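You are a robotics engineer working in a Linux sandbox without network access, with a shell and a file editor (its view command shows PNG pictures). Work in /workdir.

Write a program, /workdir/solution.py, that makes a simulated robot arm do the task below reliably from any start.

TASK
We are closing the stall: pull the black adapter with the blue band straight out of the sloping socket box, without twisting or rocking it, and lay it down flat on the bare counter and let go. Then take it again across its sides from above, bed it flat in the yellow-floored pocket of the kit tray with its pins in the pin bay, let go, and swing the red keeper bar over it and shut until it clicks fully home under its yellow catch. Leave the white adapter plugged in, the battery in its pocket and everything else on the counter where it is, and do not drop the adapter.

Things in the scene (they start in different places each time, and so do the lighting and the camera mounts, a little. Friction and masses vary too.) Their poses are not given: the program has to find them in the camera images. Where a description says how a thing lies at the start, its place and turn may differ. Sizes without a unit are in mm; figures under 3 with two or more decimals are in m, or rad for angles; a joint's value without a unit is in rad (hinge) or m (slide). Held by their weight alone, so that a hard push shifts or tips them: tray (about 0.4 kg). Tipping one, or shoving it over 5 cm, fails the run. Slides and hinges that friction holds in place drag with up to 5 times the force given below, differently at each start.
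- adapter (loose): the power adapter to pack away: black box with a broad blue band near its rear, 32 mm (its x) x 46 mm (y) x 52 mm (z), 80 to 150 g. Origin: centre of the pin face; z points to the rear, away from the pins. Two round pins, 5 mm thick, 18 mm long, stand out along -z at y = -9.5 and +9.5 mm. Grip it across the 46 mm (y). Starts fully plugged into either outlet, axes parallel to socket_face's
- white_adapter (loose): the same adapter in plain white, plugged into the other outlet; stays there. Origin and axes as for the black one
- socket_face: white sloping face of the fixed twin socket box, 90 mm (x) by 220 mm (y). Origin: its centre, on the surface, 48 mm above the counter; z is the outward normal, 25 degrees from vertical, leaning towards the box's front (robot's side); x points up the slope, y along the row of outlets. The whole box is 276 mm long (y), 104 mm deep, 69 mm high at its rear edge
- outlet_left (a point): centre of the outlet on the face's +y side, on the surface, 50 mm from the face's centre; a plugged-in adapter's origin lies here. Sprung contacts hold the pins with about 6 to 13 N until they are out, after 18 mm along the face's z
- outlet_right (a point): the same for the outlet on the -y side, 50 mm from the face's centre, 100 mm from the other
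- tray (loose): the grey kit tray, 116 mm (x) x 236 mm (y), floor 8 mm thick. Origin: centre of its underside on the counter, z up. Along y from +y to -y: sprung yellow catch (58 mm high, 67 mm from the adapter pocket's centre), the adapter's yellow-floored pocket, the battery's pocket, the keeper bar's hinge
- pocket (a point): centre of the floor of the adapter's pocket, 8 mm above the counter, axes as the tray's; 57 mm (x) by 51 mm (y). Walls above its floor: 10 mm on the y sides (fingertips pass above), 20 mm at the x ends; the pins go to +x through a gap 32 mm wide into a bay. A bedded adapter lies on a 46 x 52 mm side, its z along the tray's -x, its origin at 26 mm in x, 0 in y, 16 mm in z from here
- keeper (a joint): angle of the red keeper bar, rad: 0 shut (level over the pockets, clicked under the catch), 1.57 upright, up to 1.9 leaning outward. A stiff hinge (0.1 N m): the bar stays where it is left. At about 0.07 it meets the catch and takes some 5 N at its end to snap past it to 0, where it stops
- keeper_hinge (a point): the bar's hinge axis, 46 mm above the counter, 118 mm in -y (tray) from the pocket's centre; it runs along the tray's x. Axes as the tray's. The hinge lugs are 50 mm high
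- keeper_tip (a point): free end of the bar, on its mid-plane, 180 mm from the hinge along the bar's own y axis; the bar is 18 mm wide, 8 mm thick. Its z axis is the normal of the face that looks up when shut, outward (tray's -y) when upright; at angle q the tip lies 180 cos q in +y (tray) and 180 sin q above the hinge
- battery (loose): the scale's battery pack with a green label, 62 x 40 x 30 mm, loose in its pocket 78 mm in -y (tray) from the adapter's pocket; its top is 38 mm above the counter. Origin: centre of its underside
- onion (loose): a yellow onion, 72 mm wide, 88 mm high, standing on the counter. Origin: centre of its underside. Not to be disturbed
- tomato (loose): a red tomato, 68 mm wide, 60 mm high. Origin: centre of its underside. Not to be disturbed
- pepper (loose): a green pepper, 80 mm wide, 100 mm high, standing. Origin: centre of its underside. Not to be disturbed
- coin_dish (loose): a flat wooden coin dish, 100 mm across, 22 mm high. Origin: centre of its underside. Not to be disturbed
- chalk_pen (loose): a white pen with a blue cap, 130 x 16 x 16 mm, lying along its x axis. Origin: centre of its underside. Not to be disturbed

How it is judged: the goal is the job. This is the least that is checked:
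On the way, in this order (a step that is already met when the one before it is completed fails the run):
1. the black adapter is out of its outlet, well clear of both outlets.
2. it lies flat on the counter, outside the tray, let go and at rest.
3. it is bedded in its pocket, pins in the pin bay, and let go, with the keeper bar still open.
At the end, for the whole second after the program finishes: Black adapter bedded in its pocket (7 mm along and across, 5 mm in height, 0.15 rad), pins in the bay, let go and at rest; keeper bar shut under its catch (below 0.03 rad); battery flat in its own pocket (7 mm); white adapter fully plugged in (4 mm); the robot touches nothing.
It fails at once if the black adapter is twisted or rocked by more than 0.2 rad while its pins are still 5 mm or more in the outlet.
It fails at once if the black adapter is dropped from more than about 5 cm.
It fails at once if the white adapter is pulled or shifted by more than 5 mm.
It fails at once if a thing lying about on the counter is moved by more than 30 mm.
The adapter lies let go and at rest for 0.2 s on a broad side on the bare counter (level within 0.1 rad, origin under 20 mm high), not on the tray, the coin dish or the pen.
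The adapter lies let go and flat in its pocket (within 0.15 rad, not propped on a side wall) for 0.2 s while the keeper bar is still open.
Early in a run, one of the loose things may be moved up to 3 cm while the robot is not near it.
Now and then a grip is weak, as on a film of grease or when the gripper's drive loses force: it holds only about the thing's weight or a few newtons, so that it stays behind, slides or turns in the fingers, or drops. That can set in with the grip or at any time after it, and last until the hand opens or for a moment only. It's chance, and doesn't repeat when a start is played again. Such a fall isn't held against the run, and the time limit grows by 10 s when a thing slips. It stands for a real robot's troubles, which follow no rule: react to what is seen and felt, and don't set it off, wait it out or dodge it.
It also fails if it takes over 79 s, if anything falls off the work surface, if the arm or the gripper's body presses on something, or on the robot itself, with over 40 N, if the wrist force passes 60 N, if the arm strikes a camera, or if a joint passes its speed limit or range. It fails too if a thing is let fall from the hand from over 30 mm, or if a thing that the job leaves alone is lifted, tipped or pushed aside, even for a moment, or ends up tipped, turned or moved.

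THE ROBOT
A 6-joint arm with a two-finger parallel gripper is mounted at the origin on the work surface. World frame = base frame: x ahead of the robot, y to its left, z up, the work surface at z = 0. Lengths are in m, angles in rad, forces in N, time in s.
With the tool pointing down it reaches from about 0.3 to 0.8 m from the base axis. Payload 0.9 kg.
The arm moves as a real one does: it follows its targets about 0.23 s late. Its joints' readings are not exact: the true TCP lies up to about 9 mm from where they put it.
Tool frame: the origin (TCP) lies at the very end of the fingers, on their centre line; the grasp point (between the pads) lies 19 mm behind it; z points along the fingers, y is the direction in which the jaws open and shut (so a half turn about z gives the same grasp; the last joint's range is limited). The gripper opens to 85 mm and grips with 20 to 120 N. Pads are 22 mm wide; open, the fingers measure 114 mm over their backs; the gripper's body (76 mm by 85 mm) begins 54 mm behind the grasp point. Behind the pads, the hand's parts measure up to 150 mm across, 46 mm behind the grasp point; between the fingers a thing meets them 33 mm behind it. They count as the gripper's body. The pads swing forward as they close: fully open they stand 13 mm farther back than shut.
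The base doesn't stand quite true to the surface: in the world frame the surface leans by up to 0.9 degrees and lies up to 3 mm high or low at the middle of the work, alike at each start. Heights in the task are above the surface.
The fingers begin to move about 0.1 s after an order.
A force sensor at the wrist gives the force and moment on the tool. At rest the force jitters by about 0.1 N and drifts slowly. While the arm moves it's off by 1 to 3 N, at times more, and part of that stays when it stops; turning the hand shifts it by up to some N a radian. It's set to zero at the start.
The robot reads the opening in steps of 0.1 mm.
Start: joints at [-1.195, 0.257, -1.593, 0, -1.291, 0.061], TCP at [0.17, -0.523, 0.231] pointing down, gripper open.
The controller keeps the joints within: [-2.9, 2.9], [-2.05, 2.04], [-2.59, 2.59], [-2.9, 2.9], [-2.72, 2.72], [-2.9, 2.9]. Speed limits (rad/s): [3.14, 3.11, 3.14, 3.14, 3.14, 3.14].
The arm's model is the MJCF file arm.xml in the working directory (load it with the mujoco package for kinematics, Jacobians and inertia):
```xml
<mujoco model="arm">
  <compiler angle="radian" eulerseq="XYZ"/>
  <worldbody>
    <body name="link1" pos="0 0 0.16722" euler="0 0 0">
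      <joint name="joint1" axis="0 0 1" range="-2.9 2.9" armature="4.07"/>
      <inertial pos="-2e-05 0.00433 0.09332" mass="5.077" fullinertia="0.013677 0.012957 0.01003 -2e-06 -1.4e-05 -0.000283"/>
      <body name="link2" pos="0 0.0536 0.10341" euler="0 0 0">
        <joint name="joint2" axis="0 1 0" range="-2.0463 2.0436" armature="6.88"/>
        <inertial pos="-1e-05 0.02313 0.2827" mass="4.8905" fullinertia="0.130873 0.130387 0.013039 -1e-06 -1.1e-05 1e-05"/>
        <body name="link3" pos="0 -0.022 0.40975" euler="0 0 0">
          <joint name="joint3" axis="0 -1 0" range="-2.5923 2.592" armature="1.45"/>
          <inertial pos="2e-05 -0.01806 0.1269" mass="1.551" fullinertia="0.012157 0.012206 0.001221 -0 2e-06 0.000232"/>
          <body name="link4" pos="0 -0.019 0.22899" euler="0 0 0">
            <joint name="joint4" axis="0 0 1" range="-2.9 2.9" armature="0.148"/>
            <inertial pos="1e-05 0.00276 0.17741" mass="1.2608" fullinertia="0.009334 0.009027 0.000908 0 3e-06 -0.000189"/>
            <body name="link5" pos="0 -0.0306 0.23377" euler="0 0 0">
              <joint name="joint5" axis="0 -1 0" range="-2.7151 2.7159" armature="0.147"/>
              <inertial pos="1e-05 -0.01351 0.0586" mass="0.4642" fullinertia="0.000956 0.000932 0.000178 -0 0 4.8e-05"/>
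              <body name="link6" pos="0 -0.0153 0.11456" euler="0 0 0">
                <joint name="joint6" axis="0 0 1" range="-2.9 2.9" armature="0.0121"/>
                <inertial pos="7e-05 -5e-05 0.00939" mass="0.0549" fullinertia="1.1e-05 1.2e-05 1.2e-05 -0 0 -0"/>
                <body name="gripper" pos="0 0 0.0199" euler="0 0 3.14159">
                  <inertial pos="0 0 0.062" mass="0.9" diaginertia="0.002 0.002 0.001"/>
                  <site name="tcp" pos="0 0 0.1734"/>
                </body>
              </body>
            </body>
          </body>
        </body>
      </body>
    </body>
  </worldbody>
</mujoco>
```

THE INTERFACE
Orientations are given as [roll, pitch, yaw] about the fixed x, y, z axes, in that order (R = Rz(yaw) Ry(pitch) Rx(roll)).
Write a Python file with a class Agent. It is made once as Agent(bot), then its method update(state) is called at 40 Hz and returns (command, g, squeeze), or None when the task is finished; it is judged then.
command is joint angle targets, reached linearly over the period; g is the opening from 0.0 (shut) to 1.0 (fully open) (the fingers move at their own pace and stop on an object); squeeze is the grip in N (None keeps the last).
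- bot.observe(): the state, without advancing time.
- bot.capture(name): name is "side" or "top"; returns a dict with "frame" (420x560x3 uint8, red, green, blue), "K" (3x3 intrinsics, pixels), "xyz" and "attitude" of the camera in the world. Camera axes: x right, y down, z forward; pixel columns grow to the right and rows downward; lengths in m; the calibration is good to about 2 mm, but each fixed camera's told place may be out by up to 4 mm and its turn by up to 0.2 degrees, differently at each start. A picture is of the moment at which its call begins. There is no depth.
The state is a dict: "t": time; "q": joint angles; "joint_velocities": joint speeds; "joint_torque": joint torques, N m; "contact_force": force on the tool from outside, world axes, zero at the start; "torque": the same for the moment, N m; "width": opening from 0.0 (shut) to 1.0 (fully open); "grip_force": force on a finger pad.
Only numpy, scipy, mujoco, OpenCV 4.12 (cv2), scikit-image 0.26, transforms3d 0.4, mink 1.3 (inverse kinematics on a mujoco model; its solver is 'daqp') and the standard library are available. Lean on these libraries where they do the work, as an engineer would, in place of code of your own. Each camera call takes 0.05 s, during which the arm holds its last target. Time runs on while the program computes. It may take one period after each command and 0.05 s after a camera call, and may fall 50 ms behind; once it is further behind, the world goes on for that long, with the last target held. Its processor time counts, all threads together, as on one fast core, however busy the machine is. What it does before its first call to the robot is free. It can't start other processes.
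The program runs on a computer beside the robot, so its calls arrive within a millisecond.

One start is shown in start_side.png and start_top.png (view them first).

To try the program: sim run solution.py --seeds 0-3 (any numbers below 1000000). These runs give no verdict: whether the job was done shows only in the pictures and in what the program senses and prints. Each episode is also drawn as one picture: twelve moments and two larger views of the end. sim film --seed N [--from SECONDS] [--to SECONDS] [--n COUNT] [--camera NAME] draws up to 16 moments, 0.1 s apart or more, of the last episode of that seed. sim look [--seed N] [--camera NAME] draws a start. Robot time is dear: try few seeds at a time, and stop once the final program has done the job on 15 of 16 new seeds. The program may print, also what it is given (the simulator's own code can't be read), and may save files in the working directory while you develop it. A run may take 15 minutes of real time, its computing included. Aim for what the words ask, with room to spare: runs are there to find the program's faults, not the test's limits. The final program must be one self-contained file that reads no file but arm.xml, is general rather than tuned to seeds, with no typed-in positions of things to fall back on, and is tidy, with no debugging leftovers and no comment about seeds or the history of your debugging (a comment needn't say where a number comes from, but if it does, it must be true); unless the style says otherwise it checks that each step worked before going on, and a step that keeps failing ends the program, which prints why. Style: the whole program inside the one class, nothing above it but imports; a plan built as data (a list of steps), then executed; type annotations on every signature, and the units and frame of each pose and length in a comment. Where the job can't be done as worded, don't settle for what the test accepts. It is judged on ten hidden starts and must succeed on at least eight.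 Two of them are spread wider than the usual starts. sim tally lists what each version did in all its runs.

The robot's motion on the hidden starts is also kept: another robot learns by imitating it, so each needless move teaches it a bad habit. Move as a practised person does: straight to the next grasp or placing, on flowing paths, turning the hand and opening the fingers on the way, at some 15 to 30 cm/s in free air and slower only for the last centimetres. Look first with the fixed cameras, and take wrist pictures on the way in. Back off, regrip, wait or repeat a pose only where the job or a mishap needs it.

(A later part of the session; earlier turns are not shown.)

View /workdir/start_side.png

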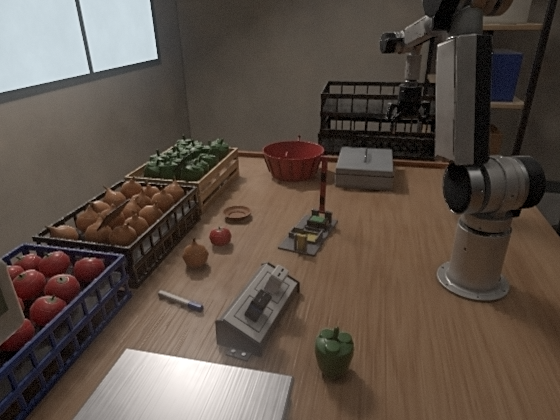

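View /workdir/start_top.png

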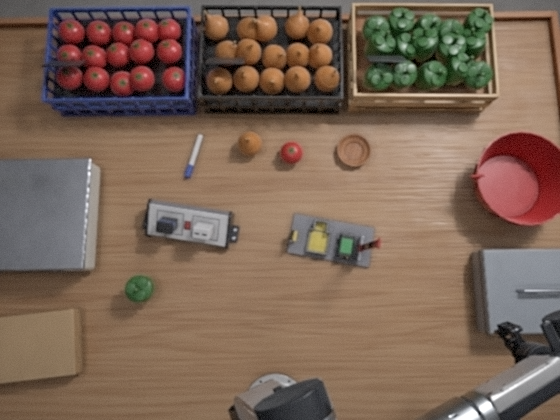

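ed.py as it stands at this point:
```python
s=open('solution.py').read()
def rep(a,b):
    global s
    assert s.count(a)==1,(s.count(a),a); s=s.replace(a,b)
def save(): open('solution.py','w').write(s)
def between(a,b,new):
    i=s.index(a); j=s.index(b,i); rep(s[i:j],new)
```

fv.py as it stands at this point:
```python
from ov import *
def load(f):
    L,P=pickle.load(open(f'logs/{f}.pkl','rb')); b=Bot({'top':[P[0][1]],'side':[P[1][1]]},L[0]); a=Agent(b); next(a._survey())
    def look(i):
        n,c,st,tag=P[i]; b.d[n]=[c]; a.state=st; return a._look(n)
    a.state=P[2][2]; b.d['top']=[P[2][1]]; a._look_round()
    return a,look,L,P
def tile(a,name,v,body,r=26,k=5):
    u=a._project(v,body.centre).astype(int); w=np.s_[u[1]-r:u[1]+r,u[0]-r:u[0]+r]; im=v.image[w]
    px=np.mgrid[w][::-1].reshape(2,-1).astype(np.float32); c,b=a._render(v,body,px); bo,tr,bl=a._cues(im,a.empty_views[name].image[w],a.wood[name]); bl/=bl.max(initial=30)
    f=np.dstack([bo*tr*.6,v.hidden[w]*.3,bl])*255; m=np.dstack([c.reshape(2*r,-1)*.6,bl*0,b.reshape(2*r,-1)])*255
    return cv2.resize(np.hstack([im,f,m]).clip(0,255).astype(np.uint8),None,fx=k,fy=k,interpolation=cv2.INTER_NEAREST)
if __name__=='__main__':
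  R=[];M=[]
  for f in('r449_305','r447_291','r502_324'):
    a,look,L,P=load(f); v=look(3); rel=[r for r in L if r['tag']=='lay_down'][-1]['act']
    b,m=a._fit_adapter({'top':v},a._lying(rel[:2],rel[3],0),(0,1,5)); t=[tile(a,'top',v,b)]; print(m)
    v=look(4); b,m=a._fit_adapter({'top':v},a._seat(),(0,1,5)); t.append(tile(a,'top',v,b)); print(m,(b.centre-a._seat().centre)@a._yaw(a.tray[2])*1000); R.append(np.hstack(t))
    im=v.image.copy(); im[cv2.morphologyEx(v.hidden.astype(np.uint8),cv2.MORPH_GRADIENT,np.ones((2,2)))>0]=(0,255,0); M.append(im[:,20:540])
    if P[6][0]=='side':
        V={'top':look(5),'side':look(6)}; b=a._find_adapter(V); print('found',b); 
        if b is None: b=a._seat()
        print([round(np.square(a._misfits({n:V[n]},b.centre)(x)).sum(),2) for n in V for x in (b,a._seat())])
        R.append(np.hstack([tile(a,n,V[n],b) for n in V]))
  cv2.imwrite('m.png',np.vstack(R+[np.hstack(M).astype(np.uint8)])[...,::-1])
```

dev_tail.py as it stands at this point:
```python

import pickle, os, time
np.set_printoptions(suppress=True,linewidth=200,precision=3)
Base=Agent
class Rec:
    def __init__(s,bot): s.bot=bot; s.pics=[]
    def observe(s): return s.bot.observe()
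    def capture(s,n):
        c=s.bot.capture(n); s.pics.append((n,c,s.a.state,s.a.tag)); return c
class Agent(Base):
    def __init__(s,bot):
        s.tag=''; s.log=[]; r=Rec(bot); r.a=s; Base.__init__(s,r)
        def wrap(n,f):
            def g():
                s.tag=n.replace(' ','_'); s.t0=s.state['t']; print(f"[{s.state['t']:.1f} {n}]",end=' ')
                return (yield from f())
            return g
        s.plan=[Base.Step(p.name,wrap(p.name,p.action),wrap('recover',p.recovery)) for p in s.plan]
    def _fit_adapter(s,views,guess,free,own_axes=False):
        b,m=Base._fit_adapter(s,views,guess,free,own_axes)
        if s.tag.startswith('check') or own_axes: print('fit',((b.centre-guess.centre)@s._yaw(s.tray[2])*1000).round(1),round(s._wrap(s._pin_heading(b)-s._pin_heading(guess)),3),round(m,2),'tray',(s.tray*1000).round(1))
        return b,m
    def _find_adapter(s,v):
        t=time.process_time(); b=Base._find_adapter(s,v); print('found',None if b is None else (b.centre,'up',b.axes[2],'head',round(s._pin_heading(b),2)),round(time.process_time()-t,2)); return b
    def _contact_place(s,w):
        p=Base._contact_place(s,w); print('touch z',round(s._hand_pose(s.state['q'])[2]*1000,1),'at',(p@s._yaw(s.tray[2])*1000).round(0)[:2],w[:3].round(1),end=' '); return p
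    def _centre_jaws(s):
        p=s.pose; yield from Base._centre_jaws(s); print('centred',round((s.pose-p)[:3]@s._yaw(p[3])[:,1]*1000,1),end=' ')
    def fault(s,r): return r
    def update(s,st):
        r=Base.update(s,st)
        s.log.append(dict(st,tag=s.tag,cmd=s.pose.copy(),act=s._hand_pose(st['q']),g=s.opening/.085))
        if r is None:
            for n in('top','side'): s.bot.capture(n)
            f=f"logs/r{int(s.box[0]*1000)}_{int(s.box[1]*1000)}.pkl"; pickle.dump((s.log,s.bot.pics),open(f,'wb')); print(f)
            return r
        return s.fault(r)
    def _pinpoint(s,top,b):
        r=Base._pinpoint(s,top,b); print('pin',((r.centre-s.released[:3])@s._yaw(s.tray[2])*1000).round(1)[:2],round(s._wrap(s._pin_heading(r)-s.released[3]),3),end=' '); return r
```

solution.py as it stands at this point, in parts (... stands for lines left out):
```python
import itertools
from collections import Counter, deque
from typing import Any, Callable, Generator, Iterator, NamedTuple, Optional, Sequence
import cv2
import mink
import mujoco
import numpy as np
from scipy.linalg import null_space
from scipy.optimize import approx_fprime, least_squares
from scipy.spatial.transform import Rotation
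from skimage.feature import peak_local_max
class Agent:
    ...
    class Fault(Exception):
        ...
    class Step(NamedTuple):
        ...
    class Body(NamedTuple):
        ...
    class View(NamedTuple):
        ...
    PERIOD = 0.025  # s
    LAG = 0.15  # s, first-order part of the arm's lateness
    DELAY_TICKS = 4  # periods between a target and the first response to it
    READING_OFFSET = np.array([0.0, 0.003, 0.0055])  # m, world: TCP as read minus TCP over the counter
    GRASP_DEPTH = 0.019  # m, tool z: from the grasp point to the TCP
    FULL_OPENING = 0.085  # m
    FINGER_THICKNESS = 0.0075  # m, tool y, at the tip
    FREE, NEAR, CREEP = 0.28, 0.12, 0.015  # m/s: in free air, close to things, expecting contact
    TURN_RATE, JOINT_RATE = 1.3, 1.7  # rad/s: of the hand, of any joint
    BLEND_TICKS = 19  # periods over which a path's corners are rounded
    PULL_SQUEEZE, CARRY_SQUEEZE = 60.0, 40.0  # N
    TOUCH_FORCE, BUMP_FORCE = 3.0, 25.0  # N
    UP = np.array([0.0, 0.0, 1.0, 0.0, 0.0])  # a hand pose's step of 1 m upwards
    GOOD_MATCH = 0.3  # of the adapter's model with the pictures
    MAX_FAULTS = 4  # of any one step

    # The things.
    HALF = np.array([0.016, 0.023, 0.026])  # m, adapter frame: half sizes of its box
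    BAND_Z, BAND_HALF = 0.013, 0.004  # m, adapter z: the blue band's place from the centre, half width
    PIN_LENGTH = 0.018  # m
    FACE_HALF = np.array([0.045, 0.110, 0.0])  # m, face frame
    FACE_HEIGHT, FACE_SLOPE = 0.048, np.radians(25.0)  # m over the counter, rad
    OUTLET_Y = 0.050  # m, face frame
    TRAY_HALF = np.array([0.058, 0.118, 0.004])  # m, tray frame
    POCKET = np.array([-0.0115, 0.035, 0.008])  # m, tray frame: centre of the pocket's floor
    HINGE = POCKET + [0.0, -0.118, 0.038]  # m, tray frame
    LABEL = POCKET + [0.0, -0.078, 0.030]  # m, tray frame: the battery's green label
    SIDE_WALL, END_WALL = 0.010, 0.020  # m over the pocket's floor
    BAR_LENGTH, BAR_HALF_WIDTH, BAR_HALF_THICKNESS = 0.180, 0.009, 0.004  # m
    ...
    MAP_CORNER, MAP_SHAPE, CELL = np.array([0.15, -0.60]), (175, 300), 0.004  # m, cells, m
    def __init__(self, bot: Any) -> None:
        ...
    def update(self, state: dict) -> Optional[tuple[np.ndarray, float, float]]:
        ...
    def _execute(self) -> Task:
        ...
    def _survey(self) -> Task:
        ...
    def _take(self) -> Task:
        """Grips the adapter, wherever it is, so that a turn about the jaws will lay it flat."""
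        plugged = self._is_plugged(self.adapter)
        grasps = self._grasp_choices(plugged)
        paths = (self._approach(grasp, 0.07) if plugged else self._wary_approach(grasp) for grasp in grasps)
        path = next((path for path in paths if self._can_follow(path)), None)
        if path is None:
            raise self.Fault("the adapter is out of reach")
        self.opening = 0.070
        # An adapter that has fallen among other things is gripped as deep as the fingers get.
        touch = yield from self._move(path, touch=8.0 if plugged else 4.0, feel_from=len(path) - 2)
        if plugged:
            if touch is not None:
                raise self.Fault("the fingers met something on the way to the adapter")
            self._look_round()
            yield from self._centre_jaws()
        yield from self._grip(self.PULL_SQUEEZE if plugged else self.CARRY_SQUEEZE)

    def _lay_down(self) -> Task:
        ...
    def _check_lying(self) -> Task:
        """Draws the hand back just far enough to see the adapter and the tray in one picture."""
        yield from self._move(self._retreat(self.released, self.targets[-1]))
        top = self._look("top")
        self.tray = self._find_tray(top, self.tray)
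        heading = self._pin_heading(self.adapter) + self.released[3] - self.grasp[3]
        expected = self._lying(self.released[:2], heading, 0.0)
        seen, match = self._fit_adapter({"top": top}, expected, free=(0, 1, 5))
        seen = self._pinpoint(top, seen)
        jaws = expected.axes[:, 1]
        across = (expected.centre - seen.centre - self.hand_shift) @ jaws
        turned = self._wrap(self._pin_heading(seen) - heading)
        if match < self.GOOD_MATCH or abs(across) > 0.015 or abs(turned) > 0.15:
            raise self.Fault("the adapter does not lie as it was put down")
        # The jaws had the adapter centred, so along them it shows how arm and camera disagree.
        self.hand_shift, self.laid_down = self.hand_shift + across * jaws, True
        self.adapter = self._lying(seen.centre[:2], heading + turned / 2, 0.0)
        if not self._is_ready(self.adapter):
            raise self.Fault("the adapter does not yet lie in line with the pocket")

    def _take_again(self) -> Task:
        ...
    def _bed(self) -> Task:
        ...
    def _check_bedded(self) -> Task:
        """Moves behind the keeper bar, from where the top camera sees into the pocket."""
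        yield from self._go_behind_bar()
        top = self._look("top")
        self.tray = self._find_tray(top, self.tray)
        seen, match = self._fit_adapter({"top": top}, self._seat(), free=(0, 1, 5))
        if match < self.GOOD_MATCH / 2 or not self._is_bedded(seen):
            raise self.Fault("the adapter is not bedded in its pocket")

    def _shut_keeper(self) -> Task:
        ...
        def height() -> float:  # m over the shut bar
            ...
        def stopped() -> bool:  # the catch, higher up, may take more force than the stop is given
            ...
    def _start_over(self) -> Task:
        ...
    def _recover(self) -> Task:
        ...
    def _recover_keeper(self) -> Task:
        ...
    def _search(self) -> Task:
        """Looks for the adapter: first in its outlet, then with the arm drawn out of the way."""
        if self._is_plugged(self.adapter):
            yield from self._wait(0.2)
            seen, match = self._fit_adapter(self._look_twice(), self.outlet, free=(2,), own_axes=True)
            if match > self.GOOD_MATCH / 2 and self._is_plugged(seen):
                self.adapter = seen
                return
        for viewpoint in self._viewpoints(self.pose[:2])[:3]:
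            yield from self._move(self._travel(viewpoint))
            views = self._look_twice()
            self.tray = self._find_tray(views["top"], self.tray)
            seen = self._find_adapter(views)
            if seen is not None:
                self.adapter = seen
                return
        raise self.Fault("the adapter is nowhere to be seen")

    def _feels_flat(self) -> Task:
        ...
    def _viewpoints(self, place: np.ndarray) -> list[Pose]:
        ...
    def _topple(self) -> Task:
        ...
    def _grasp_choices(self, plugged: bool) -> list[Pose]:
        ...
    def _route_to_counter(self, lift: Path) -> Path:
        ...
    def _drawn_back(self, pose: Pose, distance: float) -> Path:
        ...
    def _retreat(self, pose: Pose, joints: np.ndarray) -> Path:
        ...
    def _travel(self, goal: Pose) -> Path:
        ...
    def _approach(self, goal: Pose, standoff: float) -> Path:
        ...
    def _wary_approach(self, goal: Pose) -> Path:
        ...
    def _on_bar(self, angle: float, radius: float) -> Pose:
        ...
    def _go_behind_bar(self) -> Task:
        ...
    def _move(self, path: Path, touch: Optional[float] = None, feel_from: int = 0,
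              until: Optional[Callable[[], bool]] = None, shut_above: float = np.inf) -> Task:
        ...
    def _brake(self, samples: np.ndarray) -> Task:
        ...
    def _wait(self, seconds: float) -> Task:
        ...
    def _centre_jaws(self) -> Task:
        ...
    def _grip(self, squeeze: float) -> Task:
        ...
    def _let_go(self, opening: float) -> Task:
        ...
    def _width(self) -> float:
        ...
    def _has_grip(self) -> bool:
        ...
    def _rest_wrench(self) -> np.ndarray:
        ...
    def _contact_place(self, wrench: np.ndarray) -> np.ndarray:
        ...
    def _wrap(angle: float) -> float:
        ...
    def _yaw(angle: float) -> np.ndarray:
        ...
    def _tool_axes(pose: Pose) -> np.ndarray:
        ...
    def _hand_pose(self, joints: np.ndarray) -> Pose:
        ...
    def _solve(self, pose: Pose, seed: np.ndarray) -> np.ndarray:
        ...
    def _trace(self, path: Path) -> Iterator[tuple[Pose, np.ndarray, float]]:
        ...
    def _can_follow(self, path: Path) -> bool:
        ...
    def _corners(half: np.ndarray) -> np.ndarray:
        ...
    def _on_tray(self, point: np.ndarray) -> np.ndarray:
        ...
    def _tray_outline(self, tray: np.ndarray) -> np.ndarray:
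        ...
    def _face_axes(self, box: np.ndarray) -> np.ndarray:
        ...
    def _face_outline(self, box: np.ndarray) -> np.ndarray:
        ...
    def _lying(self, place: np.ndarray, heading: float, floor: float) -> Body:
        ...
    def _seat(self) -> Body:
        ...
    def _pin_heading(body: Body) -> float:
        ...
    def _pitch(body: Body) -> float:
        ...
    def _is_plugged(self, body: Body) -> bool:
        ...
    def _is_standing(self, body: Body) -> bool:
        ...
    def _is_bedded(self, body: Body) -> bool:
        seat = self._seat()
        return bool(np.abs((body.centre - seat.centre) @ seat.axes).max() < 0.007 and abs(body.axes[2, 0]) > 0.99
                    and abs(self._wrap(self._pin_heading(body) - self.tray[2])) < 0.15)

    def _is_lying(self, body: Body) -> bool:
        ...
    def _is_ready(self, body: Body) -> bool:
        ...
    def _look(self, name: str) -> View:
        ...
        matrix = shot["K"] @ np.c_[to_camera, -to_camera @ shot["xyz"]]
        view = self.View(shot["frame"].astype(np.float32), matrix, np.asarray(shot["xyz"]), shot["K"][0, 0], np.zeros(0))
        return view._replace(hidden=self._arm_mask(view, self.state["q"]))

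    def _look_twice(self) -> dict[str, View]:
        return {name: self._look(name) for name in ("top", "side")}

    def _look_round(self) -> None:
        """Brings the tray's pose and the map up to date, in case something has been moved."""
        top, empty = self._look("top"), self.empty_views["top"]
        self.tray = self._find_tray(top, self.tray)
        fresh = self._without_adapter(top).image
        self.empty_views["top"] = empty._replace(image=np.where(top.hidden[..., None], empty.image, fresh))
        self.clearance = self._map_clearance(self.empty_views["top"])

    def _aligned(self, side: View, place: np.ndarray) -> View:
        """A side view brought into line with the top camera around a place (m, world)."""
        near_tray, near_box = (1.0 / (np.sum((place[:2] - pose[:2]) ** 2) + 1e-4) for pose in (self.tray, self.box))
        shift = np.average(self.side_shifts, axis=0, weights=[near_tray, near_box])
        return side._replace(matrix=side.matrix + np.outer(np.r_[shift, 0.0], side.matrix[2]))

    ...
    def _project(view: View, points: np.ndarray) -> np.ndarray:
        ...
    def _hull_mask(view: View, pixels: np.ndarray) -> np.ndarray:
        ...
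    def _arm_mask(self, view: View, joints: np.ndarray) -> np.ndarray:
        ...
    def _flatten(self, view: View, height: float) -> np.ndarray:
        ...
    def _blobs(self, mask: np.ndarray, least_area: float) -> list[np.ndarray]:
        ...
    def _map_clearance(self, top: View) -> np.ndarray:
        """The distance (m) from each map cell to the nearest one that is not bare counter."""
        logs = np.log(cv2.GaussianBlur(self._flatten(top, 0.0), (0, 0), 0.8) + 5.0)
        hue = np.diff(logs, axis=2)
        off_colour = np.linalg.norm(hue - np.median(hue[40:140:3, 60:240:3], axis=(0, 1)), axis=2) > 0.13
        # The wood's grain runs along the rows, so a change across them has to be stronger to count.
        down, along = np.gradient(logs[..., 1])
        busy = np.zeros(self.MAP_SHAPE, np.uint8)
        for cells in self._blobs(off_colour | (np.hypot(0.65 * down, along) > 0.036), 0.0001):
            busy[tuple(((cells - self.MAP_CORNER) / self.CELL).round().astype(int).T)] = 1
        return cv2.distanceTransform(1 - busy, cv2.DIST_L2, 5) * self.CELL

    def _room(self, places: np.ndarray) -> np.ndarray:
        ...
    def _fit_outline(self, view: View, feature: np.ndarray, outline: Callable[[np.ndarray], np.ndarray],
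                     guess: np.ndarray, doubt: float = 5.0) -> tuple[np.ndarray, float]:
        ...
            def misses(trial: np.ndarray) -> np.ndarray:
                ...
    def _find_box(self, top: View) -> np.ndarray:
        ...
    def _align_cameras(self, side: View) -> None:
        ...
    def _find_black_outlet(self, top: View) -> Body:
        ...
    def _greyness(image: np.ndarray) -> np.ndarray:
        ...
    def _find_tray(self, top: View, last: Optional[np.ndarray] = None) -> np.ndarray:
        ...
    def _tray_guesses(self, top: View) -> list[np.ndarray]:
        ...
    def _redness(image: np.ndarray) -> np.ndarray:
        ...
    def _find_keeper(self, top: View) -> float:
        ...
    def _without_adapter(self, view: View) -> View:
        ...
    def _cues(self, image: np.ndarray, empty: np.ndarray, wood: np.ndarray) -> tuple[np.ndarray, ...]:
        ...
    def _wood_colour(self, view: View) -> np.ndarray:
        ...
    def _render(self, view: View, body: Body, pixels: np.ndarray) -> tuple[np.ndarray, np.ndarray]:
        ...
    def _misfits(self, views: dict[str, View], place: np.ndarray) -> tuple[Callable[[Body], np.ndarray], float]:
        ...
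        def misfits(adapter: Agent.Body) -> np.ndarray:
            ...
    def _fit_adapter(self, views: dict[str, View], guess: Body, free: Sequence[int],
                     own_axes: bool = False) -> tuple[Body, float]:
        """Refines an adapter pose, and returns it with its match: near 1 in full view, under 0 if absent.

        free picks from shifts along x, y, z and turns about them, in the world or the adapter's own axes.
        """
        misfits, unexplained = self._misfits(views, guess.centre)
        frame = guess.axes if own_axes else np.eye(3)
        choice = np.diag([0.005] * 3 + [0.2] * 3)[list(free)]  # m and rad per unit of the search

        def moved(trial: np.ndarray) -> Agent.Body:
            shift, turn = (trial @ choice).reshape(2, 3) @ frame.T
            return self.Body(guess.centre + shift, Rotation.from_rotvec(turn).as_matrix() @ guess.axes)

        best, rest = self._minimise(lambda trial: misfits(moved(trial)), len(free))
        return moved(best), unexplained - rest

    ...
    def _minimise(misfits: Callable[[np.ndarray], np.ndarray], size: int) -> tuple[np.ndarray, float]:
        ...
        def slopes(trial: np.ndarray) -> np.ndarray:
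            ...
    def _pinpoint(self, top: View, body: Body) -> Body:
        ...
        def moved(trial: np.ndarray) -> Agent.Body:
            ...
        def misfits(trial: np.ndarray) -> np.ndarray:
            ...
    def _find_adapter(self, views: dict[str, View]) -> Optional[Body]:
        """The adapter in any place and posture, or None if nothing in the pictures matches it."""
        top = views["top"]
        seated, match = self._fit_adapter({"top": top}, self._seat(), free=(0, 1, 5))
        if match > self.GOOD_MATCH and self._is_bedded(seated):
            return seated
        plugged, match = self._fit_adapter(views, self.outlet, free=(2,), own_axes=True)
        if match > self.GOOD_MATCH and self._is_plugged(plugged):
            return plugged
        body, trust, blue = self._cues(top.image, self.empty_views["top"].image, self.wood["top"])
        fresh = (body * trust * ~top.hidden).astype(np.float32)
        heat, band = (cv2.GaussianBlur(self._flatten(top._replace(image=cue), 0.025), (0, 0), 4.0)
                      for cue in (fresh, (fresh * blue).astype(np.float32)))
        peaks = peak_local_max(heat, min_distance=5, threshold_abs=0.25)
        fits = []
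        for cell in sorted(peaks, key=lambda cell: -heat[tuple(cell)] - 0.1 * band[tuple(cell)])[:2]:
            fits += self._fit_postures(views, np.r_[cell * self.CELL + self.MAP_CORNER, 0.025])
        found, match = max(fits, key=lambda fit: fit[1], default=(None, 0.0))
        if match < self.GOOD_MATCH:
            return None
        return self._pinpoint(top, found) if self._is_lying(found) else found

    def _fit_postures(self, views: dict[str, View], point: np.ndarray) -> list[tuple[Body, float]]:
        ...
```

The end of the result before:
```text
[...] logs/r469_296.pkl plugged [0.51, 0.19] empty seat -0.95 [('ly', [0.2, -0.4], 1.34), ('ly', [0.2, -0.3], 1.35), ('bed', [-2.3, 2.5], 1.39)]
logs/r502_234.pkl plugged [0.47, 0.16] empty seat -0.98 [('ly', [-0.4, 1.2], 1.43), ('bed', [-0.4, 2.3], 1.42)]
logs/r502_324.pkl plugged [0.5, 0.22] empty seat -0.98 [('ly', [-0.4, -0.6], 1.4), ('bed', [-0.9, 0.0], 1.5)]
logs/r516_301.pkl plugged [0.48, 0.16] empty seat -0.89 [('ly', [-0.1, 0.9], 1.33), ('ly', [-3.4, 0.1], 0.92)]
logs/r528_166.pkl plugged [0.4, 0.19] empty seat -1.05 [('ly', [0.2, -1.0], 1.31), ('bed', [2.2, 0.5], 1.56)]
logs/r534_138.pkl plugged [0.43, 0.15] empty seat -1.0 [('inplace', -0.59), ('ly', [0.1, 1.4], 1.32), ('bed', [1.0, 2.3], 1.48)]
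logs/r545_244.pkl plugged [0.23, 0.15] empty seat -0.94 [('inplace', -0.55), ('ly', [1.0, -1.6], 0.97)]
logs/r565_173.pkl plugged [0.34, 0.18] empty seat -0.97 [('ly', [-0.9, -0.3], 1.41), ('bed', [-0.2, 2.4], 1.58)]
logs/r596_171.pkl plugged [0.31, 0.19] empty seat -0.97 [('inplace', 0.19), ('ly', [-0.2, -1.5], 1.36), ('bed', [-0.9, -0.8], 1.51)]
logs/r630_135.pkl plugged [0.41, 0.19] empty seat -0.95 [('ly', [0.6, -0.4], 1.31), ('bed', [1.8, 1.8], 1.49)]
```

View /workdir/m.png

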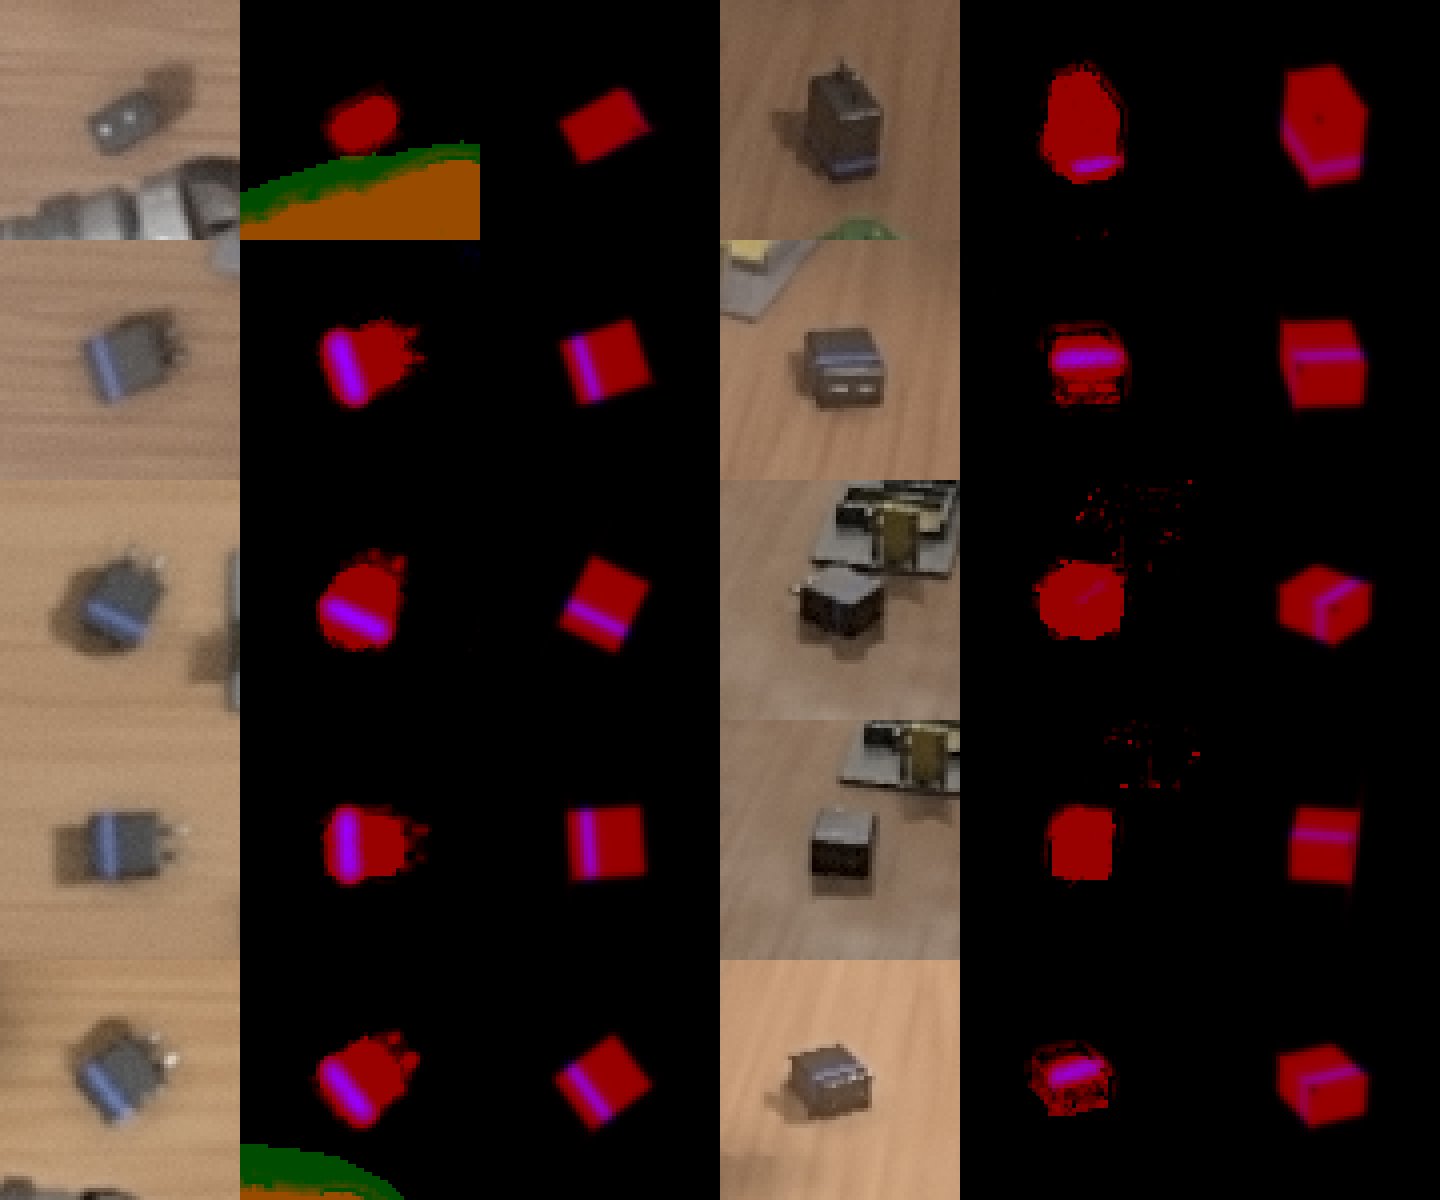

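```bash
cd /workdir; python - <<'E'
from ed import *
rep("    GOOD_MATCH = 0.3  # of the adapter's model with the pictures\n","    SURE_MATCH, FAIR_MATCH, FAINT_MATCH = 1.1, 0.3, 0.06  # of the adapter's model with the pictures\n")
between('''        seen, match = self._fit_adapter({"top": top}, expected''','''        jaws = expected''','''        seen, match = self._fit_adapter({"top": top}, expected, free=(0, 1, 5))
        seen = self._pinpoint(top, seen) if match > self.SURE_MATCH else self._find_adapter({"top": top})
        if seen is None or not self._is_lying(seen):
            raise self.Fault("the adapter is not to be seen lying flat")
        self._refresh_scene(top, seen)
''')
rep("if match < self.GOOD_MATCH or abs(across)","if abs(across)")
rep("if match < self.GOOD_MATCH / 2 or not","if match < self.FAINT_MATCH or not")
rep("if match > self.GOOD_MATCH / 2 and self._is_plugged(seen)","if match > self.FAINT_MATCH and self._is_plugged(seen)")
rep("if match > self.GOOD_MATCH and self._is_plugged(plugged)","if match > self.FAINT_MATCH and self._is_plugged(plugged)")
rep("if match > self.GOOD_MATCH and self._is_bedded(seated)","if match > self.SURE_MATCH and self._is_bedded(seated)")
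rep("if match < self.GOOD_MATCH:","if match < self.FAIR_MATCH:")
rep("match: near 1 in full view, under 0 if absent","match: over 1 in plain view, under 0 if absent")
rep("@ seat.axes).max() < 0.007","@ seat.axes).max() < 0.009")
between('''    def _look_round(''','''    def _aligned''','''    def _refresh_scene(self, top: View, adapter: Body) -> None:
        """Brings the empty scene and the map up to date, in case something has been moved."""
        corners = self._corners(self.HALF + 0.025) @ adapter.axes.T + adapter.centre
        stale = top.hidden | self._hull_mask(top, self._project(top, corners))
        empty = self.empty_views["top"]
        image = np.where(stale[..., None], empty.image, cv2.GaussianBlur(top.image, (0, 0), 0.6))
        self.empty_views["top"] = empty._replace(image=image)
        self.clearance = self._map_clearance(self.empty_views["top"])

''')
rep("            self._look_round()\n","""            top = self._look("top")
            self.tray = self._find_tray(top, self.tray)
            self._refresh_scene(top, self.adapter)
""")
rep("np.hypot(0.65 * down, along) > 0.036","np.hypot(0.65 * down, along) > 0.034")
save()
E
sed -i "s/a._look_round()/v=a._look('top'); a.tray=a._find_tray(v,a.tray); a._refresh_scene(v,a.adapter)/" fv.py
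sed -i "s/if s.tag.startswith('check') or own_axes:/if s.tag.startswith('check') and not hasattr(s,'q_'):/; s/t=time.process_time(); b=Base._find_adapter(s,v);/t=time.process_time(); s.q_=1; b=Base._find_adapter(s,v); del s.q_;/" dev_tail.py
cat > inj.sh <<'E'
(cat inj.py; echo "CASES=[('$2',$3)]") > inj_$1.py; cat solution.py dev_tail.py inj_$1.py | sed 's/Agent\.Body/"Body"/; s/Agent\.View/"View"/' > dev_$1.py; sim run dev_$1.py --seeds $1 | grep -v "^1 run"; rm inj_$1.py dev_$1.py
E
sh inj.sh 10 lay_down 1.2; sh inj.sh 13 lay_down 0.85; sh inj.sh 12 bed 1.6;  sh inj.sh 14 bed 1.25
```

```text
seed 10: ran (27.32 s, 0.74 s of it while the program computed)
  peaks (forces smoothed over 0.04 s; joint_speed as a share of its limit): {'wrist_N': 10.67, 'joint_speed': 0.53}
  printed:
    [0.0 survey] [0.2 take] centred 6.8 [5.2 lay down] INJECT lay_down 1.2 [ 0.478  0.183  0.148 -0.214 -0.497]
    7.2 s, lay down: the adapter slipped out of the fingers
    [7.2 recover] found (array([0.335, 0.159, 0.026]), 'up', array([-0.,  0., -1.]), 'head', -2.63) 0.16
    touch z 71.1 at [-2.  4.] [ 1.6  0.7 10.5] found (array([0.302, 0.139, 0.026]), 'up', array([-0.,  0., -1.]), 'head', -2.76) 0.18
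    14.2 s, lay down: the adapter still stands on a narrow side
    [14.2 recover] found (array([0.302, 0.139, 0.026]), 'up', array([-0.,  0., -1.]), 'head', -2.74) 0.16
    touch z 71.1 at [3. 1.] [1.4 0.7 9.1] found (array([0.267, 0.126, 0.026]), 'up', array([-0.,  0., -1.]), 'head', -2.75) 0.15
    20.0 s, lay down: the adapter still stands on a narrow side
    [20.0 recover] found (array([0.267, 0.127, 0.026]), 'up', array([-0.,  0., -1.]), 'head', -2.75) 0.12
    touch z 71.2 at [ 3. -3.] [ 1.7  0.8 10.3] found (array([0.231, 0.111, 0.026]), 'up', array([-0.,  0., -1.]), 'head', -2.56) 0.15
    25.7 s, lay down: the adapter still stands on a narrow side
    Giving up: 'lay down' keeps failing.
    logs/r545_244.pkl
seed 10 drawn, picture: /workdir/pics/film_41_10.png
seed 13: ran (31.35 s, 0.23 s of it while the program computed)
  peaks (forces smoothed over 0.04 s; joint_speed as a share of its limit): {'wrist_N': 25.67, 'joint_speed': 0.49}
  printed:
    [0.0 survey] [0.2 take] centred 0.0 [5.1 lay down] INJECT lay_down 0.85 [ 0.503  0.176  0.128 -0.142 -0.737]
    6.8 s, lay down: the adapter slipped out of the fingers
    [6.8 recover] pin [200.1 718.7] 1.519 found (array([0.362, 0.195, 0.016]), 'up', array([1., 0., 0.]), 'head', 0.26) 0.16
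    [8.7 take] [12.5 lay down] touch z 25.2 at [ -7. -20.] [-2.3  1.8 18.9] [16.7 check lying] fit [0.5 2.1 0. ] 0.026 1.28 tray [ 544.8 -278.1   12.4]
    pin [0.3 2.8] 0.015 [18.0 take again] [19.8 bed] touch z 38.3 at [  0. -19.] [-2.2  1.6 10.4] [23.7 check bedded] fit [-0.8 -0.   0. ] 0.008 1.57 tray [ 545.  -278.2   12.7]
    [26.0 shut keeper] touch z 69.3 at [-5. -2.] [-1.4  0.8  5.7] 29.9 s: the adapter is bedded and the keeper bar is shut.
    logs/r539_222.pkl
seed 13 drawn, picture: /workdir/pics/film_42_13.png
seed 12: ran (25.34 s, 0.07 s of it while the program computed)
  peaks (forces smoothed over 0.04 s; joint_speed as a share of its limit): {'wrist_N': 28.24, 'joint_speed': 0.39}
  printed:
    [0.0 survey] [0.2 take] centred 0.0 [5.3 lay down] touch z 26.9 at [53. -6.] [-3.2  0.5 13.5] [9.1 check lying] fit [1.  1.8 0. ] 0.013 1.28 tray [ 434.5 -303.3  -21.2]
    pin [1. 1.] -0.015 [10.2 take again] [11.9 bed] INJECT bed 1.6 [ 0.424 -0.267  0.098 -0.021  0.   ]
    14.5 s, bed: the adapter slipped out of the fingers
    [14.5 recover] found (array([ 0.423, -0.263,  0.024]), 'up', array([1., 0., 0.]), 'head', -0.04) 0.01
    touch z 59.6 at [ 1. -8.] [-3.8  3.  21.1] [19.2 check bedded] 19.2 s, check bedded: the hand bumped into something
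    [19.2 recover] 19.2 s, check bedded: the hand bumped into something
    [19.2 recover] found (array([ 0.423, -0.263,  0.024]), 'up', array([ 1., -0.,  0.]), 'head', -0.04) 0.01
    touch z 59.6 at [ 2. -3.] [-4.   2.4 21.7] [23.9 check bedded] 23.9 s, check bedded: the hand bumped into something
    [23.9 recover] 23.9 s, check bedded: the hand bumped into something
    Giving up: 'check bedded' keeps failing.
    logs/r516_301.pkl
seed 12 drawn, picture: /workdir/pics/film_43_12.png
seed 14: ran (22.68 s, 0.51 s of it while the program computed)
  peaks (forces smoothed over 0.04 s; joint_speed as a share of its limit): {'wrist_N': 52.67, 'joint_speed': 0.33}
  printed:
    [0.0 survey] [0.2 take] centred -3.3 [5.3 lay down] touch z 25.2 at [50. -8.] [-2.7  2.9 17. ] [9.3 check lying] fit [-2.8  2.5  0. ] -0.015 1.43 tray [ 601.4 -167.3 -159.8]
    pin [-1.9  2.4] -0.008 [10.4 take again] [12.0 bed] INJECT bed 1.25 [ 0.545 -0.138  0.108 -0.161  0.   ]
    touch z 79.4 at [12.  0.] [-2.7 -1.1  5.7] 13.9 s, bed: the adapter does not go into the pocket
    [13.9 recover] [13.9 lay down] 14.2 s, lay down: the adapter slipped out of the fingers
    [14.2 recover] found (array([ 0.6  , -0.13 ,  0.024]), 'up', array([1., 0., 0.]), 'head', 2.55) 0.44
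    [16.4 take] touch z 29.2 at [-13.  23.] [-0.3 -0.2  4.9] [20.6 lay down] 20.9 s, lay down: the hand bumped into something
    [20.9 recover] [20.9 lay down] 21.0 s, lay down: the hand bumped into something
    [21.0 recover] [21.0 lay down] 21.3 s, lay down: the hand bumped into something
    Giving up: 'lay down' keeps failing.
    logs/r452_171.pkl
seed 14 drawn, picture: /workdir/pics/film_44_14.png
```

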